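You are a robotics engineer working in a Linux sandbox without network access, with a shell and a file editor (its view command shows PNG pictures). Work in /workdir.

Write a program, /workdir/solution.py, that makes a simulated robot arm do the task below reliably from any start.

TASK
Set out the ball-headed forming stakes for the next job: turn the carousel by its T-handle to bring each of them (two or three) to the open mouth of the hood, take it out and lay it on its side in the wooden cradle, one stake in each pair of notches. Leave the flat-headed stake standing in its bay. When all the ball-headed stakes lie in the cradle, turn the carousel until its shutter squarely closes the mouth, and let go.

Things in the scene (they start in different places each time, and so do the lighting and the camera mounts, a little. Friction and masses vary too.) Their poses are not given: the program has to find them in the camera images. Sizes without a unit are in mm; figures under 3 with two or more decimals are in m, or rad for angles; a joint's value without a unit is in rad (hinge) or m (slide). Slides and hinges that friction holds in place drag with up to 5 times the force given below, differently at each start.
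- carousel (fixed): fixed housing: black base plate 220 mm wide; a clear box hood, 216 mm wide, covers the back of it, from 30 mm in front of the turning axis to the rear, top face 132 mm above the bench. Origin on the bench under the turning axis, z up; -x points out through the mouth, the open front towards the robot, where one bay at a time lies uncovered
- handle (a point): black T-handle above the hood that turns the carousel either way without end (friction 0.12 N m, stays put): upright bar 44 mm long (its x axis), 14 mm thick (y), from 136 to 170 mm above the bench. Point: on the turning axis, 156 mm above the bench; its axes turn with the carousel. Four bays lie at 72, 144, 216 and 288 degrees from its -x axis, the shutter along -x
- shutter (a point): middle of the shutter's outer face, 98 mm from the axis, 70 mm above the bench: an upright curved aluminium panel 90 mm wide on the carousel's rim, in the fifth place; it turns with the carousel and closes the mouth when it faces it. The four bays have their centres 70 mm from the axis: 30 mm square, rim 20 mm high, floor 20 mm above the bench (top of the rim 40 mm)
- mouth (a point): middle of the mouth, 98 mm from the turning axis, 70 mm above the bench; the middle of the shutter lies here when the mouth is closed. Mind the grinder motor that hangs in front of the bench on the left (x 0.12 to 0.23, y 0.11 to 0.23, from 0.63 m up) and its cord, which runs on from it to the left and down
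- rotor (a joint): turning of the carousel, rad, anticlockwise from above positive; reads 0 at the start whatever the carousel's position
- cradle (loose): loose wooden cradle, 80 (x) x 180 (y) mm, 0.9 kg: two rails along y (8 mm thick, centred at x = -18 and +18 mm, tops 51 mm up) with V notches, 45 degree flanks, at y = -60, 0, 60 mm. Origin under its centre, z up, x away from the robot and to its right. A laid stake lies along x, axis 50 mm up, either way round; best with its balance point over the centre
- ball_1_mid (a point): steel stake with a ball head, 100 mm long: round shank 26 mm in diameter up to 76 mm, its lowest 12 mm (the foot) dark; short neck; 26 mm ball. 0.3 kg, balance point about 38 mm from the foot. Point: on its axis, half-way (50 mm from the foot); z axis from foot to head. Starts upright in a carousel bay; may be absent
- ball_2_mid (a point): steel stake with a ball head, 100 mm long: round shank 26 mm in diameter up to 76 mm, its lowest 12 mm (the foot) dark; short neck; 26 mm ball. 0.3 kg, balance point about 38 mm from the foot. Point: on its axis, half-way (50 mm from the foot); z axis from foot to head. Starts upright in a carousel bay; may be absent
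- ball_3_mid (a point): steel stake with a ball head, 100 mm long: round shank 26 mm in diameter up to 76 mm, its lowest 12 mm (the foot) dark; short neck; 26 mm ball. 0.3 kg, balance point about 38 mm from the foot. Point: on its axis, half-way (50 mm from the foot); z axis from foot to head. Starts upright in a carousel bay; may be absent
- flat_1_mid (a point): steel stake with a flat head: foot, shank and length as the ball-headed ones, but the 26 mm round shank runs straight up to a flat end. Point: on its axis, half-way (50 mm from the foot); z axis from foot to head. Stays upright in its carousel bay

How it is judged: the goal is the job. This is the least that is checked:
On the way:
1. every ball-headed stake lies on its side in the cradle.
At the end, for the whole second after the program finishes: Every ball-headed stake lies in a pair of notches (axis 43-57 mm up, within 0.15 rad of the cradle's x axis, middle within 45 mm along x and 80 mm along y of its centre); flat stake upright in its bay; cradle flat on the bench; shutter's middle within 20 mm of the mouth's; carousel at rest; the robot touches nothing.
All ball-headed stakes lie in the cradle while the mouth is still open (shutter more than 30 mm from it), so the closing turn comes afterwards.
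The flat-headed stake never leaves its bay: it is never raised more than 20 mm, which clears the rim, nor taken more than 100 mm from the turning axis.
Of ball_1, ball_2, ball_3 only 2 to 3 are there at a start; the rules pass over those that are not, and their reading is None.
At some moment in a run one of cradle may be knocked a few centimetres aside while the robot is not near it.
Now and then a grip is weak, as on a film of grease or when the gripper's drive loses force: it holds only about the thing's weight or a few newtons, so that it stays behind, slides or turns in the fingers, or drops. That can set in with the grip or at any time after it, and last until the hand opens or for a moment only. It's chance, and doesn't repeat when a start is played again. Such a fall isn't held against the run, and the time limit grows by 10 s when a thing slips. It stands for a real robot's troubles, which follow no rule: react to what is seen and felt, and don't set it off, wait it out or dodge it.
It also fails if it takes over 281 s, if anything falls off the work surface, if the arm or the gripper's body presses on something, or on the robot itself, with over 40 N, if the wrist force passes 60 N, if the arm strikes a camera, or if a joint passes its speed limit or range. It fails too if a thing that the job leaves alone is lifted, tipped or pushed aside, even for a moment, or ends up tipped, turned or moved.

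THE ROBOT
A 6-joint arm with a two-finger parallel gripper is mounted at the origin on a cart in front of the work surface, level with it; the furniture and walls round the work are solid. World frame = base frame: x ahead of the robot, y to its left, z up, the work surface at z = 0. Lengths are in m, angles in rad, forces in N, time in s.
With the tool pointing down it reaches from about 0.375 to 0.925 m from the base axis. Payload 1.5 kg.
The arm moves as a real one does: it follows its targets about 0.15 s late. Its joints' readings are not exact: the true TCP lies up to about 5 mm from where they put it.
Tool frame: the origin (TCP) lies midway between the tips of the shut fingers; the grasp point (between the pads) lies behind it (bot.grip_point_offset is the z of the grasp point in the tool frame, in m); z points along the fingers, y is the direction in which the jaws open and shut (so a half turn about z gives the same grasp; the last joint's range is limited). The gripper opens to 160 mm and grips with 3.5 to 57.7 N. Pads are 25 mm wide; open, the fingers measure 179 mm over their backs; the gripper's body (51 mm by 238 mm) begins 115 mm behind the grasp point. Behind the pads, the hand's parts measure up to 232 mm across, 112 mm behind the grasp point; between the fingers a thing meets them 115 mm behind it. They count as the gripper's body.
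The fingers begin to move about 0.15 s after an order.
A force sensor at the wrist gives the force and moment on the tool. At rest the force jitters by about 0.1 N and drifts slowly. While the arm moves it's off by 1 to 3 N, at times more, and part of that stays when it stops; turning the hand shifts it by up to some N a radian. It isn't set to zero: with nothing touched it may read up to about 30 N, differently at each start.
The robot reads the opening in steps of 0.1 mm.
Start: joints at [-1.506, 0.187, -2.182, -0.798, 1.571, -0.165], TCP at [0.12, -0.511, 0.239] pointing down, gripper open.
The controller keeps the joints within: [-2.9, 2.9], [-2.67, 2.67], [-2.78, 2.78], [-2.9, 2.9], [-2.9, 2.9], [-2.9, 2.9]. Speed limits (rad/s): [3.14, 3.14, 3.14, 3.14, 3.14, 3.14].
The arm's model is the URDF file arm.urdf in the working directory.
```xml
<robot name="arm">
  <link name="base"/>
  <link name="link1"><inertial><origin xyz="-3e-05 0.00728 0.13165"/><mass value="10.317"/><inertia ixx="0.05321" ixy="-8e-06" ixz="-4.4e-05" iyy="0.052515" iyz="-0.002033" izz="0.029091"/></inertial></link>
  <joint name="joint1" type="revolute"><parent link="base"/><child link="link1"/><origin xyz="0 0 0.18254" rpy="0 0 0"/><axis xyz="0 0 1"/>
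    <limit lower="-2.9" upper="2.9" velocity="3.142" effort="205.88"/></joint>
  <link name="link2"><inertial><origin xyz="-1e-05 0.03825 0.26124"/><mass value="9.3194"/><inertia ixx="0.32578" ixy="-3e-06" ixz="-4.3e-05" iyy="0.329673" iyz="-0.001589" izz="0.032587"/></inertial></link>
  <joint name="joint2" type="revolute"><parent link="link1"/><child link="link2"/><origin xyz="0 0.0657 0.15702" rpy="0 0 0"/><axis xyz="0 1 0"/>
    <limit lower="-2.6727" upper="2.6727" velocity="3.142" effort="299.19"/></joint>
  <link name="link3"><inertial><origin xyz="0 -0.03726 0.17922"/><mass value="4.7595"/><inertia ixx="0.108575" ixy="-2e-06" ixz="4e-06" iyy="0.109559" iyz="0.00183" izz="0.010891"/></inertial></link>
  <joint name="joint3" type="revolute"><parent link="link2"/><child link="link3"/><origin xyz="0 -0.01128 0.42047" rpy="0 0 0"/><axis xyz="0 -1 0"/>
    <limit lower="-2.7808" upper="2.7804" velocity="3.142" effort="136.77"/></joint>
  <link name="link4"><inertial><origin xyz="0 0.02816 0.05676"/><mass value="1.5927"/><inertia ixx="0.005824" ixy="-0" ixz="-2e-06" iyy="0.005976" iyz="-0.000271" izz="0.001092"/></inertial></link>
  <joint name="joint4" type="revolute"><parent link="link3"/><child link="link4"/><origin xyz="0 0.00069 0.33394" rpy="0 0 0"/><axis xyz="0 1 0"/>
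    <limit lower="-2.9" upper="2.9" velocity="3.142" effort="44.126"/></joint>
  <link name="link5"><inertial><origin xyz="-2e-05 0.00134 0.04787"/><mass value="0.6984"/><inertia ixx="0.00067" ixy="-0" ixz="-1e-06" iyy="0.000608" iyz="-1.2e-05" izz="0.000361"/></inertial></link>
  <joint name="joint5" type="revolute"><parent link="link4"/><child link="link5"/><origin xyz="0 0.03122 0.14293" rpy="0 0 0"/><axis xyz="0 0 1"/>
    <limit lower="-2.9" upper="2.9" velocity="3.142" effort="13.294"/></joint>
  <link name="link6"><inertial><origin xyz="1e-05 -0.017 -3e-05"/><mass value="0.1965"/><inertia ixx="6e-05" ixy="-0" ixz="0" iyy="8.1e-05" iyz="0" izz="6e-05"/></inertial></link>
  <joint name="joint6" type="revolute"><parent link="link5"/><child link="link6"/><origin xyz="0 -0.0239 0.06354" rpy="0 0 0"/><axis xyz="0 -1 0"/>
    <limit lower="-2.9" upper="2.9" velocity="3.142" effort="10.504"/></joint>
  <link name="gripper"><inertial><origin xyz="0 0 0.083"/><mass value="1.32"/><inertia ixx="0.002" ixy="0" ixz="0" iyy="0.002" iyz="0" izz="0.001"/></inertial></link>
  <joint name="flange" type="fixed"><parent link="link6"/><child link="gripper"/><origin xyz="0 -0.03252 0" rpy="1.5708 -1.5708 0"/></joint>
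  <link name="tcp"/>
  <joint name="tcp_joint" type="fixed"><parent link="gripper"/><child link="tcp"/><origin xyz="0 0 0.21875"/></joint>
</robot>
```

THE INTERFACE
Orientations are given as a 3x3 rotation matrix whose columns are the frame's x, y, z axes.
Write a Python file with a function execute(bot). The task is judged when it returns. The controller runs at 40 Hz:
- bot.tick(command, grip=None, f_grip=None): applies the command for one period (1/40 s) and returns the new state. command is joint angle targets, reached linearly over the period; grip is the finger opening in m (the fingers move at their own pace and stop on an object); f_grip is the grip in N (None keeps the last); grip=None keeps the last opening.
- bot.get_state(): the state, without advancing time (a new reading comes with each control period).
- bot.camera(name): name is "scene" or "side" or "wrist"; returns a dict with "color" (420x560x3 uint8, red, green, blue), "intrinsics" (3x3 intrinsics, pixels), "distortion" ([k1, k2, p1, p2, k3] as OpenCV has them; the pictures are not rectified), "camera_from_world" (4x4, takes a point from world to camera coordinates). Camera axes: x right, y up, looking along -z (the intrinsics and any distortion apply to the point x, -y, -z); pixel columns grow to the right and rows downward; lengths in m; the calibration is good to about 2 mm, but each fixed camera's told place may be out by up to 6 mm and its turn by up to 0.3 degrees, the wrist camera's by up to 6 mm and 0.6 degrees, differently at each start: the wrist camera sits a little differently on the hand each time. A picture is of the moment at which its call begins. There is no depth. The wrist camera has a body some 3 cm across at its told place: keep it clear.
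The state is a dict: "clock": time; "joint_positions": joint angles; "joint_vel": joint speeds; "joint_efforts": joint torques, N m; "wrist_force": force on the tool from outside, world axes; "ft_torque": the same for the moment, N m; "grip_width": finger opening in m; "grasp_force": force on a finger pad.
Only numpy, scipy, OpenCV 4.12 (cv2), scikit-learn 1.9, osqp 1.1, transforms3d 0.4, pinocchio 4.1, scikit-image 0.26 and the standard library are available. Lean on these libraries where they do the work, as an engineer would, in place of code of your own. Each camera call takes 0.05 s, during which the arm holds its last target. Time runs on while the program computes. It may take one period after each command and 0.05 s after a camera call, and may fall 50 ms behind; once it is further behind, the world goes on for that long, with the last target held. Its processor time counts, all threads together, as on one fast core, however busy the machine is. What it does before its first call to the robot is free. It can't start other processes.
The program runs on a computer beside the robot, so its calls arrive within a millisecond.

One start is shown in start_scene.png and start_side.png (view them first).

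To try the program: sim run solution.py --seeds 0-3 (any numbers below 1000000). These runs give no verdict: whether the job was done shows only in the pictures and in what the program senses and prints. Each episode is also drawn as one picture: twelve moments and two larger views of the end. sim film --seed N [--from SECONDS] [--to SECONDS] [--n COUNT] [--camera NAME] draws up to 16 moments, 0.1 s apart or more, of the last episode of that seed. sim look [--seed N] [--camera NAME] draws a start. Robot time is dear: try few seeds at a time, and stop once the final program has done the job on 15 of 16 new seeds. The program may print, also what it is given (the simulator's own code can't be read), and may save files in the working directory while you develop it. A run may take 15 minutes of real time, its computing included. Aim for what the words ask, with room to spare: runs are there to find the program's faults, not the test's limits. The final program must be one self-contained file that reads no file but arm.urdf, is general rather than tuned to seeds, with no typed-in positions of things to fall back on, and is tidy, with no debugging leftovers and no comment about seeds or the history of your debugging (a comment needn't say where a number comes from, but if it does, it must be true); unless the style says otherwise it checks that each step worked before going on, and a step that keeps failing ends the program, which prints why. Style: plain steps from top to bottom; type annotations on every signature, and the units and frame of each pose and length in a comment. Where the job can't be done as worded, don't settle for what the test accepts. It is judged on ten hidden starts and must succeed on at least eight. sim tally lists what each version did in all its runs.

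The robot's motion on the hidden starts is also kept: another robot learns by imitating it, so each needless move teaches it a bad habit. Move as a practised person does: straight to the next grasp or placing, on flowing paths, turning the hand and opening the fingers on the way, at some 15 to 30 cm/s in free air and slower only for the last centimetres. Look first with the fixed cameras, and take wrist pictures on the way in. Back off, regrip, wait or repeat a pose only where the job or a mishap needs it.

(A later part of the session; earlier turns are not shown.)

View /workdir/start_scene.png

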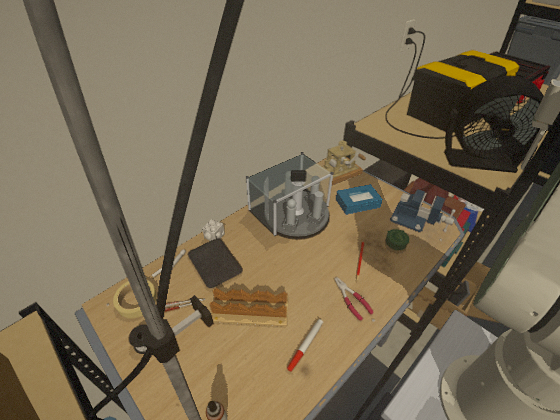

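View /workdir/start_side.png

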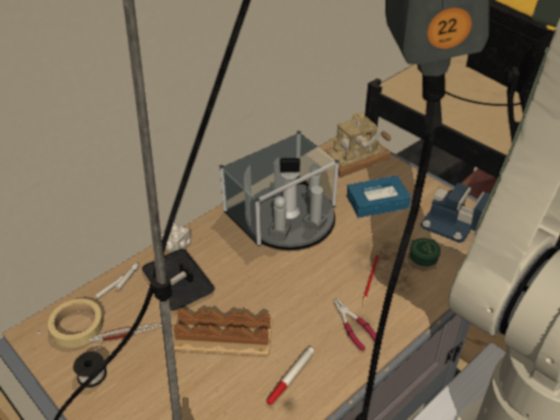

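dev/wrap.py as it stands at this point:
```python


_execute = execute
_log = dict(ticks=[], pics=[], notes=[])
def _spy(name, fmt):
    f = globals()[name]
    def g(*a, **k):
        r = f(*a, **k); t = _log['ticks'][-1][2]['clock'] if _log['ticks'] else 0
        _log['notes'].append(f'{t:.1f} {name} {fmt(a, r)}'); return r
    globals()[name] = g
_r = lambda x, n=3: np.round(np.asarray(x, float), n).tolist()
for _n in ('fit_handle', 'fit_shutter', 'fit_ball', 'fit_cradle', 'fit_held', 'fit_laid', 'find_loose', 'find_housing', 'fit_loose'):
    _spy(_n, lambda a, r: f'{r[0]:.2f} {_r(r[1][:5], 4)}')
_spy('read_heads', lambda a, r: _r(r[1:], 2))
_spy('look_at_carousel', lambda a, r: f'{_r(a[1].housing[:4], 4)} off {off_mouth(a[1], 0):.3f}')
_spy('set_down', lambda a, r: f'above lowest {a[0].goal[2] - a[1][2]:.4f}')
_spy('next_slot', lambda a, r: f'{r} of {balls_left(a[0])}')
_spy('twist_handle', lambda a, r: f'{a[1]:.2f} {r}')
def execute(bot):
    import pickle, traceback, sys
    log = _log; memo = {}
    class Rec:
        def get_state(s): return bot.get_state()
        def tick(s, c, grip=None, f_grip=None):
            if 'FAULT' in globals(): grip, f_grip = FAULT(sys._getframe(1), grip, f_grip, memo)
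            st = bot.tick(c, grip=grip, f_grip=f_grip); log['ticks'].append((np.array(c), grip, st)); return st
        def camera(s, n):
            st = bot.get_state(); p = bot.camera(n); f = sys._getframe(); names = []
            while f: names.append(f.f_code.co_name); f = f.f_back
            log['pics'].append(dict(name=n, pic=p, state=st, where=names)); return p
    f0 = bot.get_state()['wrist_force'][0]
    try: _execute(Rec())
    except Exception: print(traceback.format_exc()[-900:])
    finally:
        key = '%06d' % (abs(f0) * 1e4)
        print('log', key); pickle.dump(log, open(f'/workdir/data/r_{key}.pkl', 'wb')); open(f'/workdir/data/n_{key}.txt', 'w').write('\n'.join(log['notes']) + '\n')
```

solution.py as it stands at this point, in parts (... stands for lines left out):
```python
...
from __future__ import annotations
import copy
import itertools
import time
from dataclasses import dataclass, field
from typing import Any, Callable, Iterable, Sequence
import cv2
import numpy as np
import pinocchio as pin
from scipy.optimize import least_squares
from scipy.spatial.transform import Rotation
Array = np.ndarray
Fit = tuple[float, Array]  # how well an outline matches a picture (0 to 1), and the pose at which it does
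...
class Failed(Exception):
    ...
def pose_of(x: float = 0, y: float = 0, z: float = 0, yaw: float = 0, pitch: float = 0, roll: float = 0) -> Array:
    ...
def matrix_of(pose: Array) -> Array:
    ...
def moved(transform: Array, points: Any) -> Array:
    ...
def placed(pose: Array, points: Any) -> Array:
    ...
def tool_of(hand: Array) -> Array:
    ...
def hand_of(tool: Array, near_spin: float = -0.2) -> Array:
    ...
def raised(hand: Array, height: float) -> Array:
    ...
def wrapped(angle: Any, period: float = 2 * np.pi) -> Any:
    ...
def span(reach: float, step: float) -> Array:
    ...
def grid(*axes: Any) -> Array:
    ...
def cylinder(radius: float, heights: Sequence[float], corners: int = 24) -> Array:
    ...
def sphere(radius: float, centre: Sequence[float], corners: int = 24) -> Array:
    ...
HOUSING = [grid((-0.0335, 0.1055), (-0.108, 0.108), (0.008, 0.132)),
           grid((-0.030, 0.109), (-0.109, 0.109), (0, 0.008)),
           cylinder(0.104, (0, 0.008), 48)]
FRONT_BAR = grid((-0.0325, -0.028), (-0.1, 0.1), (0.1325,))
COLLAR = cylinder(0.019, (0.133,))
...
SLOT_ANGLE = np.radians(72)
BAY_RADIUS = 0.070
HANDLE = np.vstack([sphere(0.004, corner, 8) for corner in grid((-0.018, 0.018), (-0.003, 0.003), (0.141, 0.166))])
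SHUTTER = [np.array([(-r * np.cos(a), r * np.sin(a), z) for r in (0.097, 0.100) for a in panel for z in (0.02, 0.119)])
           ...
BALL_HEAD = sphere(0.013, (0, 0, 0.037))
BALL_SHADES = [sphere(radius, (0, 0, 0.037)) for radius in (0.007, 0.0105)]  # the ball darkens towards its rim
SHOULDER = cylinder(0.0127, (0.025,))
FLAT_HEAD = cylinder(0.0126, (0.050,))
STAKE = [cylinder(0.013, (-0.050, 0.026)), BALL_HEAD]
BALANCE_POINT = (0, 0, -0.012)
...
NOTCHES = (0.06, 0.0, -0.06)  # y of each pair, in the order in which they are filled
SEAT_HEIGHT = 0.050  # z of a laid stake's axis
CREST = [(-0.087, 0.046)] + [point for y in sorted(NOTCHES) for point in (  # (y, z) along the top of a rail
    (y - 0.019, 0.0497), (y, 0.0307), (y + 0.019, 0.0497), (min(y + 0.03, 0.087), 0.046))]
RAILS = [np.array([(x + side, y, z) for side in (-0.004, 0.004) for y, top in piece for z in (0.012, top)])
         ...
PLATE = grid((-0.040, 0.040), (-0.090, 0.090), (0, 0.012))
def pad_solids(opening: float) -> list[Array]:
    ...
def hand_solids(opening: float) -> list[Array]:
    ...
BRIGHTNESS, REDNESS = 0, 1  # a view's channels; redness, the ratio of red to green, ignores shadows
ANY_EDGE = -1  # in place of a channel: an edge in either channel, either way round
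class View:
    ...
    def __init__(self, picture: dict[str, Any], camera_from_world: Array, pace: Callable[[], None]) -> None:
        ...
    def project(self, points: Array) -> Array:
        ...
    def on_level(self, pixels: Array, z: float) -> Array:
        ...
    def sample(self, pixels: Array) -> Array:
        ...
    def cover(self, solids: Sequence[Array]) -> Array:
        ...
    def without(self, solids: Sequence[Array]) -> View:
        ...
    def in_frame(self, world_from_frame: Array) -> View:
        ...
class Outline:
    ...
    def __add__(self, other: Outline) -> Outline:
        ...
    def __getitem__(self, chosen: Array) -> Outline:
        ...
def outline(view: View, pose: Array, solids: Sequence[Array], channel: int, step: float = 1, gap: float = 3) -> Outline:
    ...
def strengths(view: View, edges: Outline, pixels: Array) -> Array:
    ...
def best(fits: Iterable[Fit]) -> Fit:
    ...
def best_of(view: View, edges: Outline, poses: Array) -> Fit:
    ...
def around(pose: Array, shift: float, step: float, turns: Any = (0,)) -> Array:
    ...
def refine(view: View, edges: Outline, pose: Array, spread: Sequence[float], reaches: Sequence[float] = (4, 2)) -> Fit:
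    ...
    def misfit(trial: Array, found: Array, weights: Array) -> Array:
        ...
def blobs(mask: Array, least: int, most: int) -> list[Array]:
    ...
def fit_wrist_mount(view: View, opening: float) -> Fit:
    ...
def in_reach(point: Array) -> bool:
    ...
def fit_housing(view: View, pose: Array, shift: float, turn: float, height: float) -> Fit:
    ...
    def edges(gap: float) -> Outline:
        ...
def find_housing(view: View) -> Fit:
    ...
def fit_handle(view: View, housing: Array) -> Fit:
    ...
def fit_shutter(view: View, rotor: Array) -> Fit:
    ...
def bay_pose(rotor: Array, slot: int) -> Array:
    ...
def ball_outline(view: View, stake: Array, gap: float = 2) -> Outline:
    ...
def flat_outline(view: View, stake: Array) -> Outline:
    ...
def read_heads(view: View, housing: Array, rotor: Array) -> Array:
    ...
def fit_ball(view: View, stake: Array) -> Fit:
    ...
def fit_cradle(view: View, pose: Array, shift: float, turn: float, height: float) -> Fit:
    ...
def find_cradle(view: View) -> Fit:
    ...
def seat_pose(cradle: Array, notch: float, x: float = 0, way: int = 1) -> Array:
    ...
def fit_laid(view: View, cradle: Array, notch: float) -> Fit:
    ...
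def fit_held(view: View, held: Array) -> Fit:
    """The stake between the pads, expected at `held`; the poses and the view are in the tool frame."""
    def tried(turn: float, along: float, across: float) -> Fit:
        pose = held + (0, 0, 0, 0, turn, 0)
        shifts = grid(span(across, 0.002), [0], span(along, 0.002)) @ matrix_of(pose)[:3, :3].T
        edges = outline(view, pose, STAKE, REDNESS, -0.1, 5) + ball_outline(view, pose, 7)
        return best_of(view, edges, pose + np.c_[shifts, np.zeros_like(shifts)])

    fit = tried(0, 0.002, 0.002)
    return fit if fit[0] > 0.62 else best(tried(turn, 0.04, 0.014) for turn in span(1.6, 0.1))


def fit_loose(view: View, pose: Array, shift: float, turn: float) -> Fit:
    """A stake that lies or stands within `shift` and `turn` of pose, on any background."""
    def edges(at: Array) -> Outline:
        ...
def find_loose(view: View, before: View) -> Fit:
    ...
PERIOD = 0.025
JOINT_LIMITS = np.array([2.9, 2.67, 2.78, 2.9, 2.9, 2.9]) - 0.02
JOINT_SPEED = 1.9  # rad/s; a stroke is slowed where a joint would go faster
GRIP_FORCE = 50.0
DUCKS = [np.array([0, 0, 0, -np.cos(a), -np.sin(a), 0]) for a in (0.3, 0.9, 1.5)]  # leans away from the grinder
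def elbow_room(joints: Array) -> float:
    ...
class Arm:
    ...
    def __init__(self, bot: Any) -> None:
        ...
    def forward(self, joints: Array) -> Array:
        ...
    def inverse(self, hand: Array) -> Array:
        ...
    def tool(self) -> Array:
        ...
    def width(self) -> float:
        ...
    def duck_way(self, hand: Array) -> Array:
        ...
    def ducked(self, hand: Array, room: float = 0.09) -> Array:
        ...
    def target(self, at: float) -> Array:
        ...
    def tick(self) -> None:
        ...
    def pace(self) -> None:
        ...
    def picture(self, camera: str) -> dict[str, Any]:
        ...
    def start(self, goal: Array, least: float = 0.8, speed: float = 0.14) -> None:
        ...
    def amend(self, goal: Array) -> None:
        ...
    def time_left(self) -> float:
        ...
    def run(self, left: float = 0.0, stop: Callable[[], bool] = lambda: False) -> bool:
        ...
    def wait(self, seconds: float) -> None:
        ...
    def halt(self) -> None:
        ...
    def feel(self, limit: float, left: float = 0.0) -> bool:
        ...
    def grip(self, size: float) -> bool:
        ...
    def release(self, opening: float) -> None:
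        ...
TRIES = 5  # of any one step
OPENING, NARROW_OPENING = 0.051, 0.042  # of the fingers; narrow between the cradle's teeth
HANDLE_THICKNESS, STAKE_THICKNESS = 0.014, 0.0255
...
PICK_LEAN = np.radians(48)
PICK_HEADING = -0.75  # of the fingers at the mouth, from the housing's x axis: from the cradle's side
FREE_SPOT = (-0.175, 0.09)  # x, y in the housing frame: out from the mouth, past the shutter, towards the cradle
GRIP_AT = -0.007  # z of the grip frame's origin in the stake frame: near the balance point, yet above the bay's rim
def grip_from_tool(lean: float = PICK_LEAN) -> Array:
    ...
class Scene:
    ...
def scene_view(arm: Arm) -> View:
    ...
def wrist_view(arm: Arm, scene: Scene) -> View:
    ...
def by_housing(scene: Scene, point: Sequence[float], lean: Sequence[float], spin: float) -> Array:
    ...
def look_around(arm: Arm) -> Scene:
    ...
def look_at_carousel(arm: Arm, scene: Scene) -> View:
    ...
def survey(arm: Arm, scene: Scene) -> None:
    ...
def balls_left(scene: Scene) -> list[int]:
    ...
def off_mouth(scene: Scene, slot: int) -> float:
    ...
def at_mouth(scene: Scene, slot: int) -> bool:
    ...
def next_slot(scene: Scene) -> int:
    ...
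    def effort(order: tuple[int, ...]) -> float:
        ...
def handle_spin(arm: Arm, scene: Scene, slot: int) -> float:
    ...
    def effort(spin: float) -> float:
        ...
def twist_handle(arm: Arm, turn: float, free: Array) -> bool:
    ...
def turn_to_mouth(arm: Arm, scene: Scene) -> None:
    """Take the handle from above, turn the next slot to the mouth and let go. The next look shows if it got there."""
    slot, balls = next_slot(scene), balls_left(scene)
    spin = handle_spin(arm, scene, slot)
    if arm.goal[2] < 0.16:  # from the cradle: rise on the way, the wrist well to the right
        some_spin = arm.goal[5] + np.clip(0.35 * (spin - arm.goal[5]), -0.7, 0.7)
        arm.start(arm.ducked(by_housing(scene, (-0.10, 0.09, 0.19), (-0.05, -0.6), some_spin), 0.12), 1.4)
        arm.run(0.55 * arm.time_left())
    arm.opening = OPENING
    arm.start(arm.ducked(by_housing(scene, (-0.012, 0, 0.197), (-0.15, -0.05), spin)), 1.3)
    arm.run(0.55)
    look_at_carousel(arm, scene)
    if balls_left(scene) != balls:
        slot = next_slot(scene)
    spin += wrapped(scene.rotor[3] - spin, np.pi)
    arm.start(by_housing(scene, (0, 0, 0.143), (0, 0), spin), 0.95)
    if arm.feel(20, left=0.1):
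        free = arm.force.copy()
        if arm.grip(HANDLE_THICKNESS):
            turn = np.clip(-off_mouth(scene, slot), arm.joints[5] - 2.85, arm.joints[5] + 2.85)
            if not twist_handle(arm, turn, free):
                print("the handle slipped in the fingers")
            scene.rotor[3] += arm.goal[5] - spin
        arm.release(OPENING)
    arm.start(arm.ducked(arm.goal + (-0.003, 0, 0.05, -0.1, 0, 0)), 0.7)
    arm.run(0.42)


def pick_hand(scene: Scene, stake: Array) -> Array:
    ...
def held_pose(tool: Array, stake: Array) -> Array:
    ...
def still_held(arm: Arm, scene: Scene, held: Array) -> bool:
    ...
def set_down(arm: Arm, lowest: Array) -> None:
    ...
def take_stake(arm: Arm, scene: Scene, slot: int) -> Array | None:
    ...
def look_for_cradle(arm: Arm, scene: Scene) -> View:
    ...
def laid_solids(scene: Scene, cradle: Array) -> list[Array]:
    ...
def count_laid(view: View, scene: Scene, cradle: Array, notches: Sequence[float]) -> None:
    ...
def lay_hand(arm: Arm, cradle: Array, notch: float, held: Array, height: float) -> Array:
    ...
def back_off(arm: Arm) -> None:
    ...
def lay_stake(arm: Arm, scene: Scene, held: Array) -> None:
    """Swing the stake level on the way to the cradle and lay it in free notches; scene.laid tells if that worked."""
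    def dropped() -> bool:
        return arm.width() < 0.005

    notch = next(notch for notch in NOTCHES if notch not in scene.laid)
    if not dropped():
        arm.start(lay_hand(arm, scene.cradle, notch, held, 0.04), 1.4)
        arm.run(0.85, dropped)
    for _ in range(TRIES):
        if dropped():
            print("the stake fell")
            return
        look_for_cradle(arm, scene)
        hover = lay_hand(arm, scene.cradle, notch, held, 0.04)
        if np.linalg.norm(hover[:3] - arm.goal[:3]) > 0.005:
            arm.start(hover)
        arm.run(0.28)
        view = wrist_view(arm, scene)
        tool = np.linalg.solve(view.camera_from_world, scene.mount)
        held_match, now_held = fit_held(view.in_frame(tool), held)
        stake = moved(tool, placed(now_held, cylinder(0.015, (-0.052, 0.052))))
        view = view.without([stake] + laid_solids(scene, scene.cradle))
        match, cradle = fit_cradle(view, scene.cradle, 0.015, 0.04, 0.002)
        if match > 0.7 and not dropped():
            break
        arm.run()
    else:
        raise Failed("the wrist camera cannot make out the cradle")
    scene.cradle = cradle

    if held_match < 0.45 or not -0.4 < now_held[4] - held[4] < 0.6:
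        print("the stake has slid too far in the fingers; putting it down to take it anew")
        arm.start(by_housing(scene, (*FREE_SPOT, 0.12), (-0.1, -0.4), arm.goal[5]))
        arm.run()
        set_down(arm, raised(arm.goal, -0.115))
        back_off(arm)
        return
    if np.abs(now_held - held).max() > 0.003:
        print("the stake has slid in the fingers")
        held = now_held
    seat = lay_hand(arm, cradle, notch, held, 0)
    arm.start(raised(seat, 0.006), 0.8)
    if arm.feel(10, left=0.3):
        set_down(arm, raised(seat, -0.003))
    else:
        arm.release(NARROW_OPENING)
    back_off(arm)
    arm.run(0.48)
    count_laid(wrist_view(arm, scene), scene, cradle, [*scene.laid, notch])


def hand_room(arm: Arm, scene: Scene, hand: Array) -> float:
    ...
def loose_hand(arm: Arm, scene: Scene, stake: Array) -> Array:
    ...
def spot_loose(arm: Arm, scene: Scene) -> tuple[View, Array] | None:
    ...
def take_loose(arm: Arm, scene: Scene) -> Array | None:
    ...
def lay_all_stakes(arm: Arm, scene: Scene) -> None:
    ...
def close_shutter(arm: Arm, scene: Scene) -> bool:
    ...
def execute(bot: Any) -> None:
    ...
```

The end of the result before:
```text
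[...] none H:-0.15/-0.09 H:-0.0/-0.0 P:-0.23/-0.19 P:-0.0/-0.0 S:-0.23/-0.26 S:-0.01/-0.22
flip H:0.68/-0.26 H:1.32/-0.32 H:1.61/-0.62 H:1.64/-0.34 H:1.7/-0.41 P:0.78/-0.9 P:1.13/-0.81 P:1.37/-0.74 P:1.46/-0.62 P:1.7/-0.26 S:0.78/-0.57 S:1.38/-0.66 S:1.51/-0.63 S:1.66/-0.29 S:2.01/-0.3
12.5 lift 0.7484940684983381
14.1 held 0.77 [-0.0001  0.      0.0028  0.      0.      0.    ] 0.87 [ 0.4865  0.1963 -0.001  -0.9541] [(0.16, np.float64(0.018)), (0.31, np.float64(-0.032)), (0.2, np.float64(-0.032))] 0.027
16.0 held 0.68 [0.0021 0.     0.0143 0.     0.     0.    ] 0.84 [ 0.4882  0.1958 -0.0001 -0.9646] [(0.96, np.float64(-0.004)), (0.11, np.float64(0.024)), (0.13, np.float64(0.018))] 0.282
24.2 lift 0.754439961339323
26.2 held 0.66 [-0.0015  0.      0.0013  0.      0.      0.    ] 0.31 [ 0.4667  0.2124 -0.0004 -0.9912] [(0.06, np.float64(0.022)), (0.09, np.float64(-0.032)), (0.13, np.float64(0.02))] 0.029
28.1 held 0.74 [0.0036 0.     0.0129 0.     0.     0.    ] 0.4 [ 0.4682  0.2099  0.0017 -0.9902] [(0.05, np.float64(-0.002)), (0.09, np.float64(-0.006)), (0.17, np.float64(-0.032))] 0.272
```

```bash
cd /workdir; python - <<'E'
s=open('solution.py').read()
def rep(a,b):
    global s
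    assert a in s,a
    s=s.replace(a,b)
rep("    if arm.goal[2] < 0.16:  # from","    if np.linalg.norm(arm.goal[:2] - scene.housing[:2]) > 0.18:  # from")
rep('''    fit = tried(0, 0.002, 0.002)
    return fit if fit[0] > 0.62 else best(tried(turn, 0.04, 0.014) for turn in span(1.6, 0.1))''','''    as_taken = tried(0, 0.002, 0.002)[0]
    if as_taken < 0.58:
        match, pose = best(tried(turn, 0.04, 0.014) for turn in span(1.6, 0.1))
        if match > as_taken + 0.12:
            return match, pose
    return as_taken, held''')
rep("    if np.abs(now_held - held).max() > 0.003:\n        print(\"the stake has slid in the fingers\")\n        held = now_held\n    seat = lay_hand(arm, cradle, notch, held, 0)","    if np.any(now_held != held):\n        print(\"the stake has slid in the fingers\")\n    seat = lay_hand(arm, cradle, notch, now_held, 0)")
open('solution.py','w').write(s)
s=open('dev/wrap.py').read()
rep("_spy('twist","_spy('still_held', lambda a, r: r)\n_spy('twist")
rep("st = bot.tick(c, grip=grip, f_grip=f_grip); log","st = bot.tick(c, grip=grip, f_grip=f_grip)\n            if memo.get('grease') and st['grasp_force'] > 1: st = dict(st, grasp_force=50.0)\n            log")
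open('dev/wrap.py','w').write(s)
E
cat solution.py dev/wrap.py > dev/rec.py;  sim run dev/rec.py --seeds 20-23 --film
```

```text
seed 20: ran (35.03 s, 0.28 s of it while the program computed)
  peaks (forces smoothed over 0.04 s; joint_speed as a share of its limit): {'wrist_N': 14.57, 'joint_speed': 0.59}
  printed:
    done: 2 stakes lie in the cradle and the shutter is closed
    log 141233
seed 21: ran (44.23 s, 0.3 s of it while the program computed)
  peaks (forces smoothed over 0.04 s; joint_speed as a share of its limit): {'wrist_N': 15.47, 'joint_speed': 0.57}
  printed:
    done: 3 stakes lie in the cradle and the shutter is closed
    log 082110
seed 22: ran (45.69 s, 0.27 s of it while the program computed)
  peaks (forces smoothed over 0.04 s; joint_speed as a share of its limit): {'wrist_N': 9.07, 'joint_speed': 0.6}
  printed:
    done: 3 stakes lie in the cradle and the shutter is closed
    log 054454
seed 23: ran (49.28 s, 0.26 s of it while the program computed)
  peaks (forces smoothed over 0.04 s; joint_speed as a share of its limit): {'wrist_N': 15.89, 'joint_speed': 0.62}
  printed:
    done: 3 stakes lie in the cradle and the shutter is closed
    log 172135
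seed 20 drawn, picture: /workdir/pics/film_24_20.png
seed 21 drawn, picture: /workdir/pics/film_24_21.png
seed 22 drawn, picture: /workdir/pics/film_24_22.png
seed 23 drawn, picture: /workdir/pics/film_24_23.png
4 run
```

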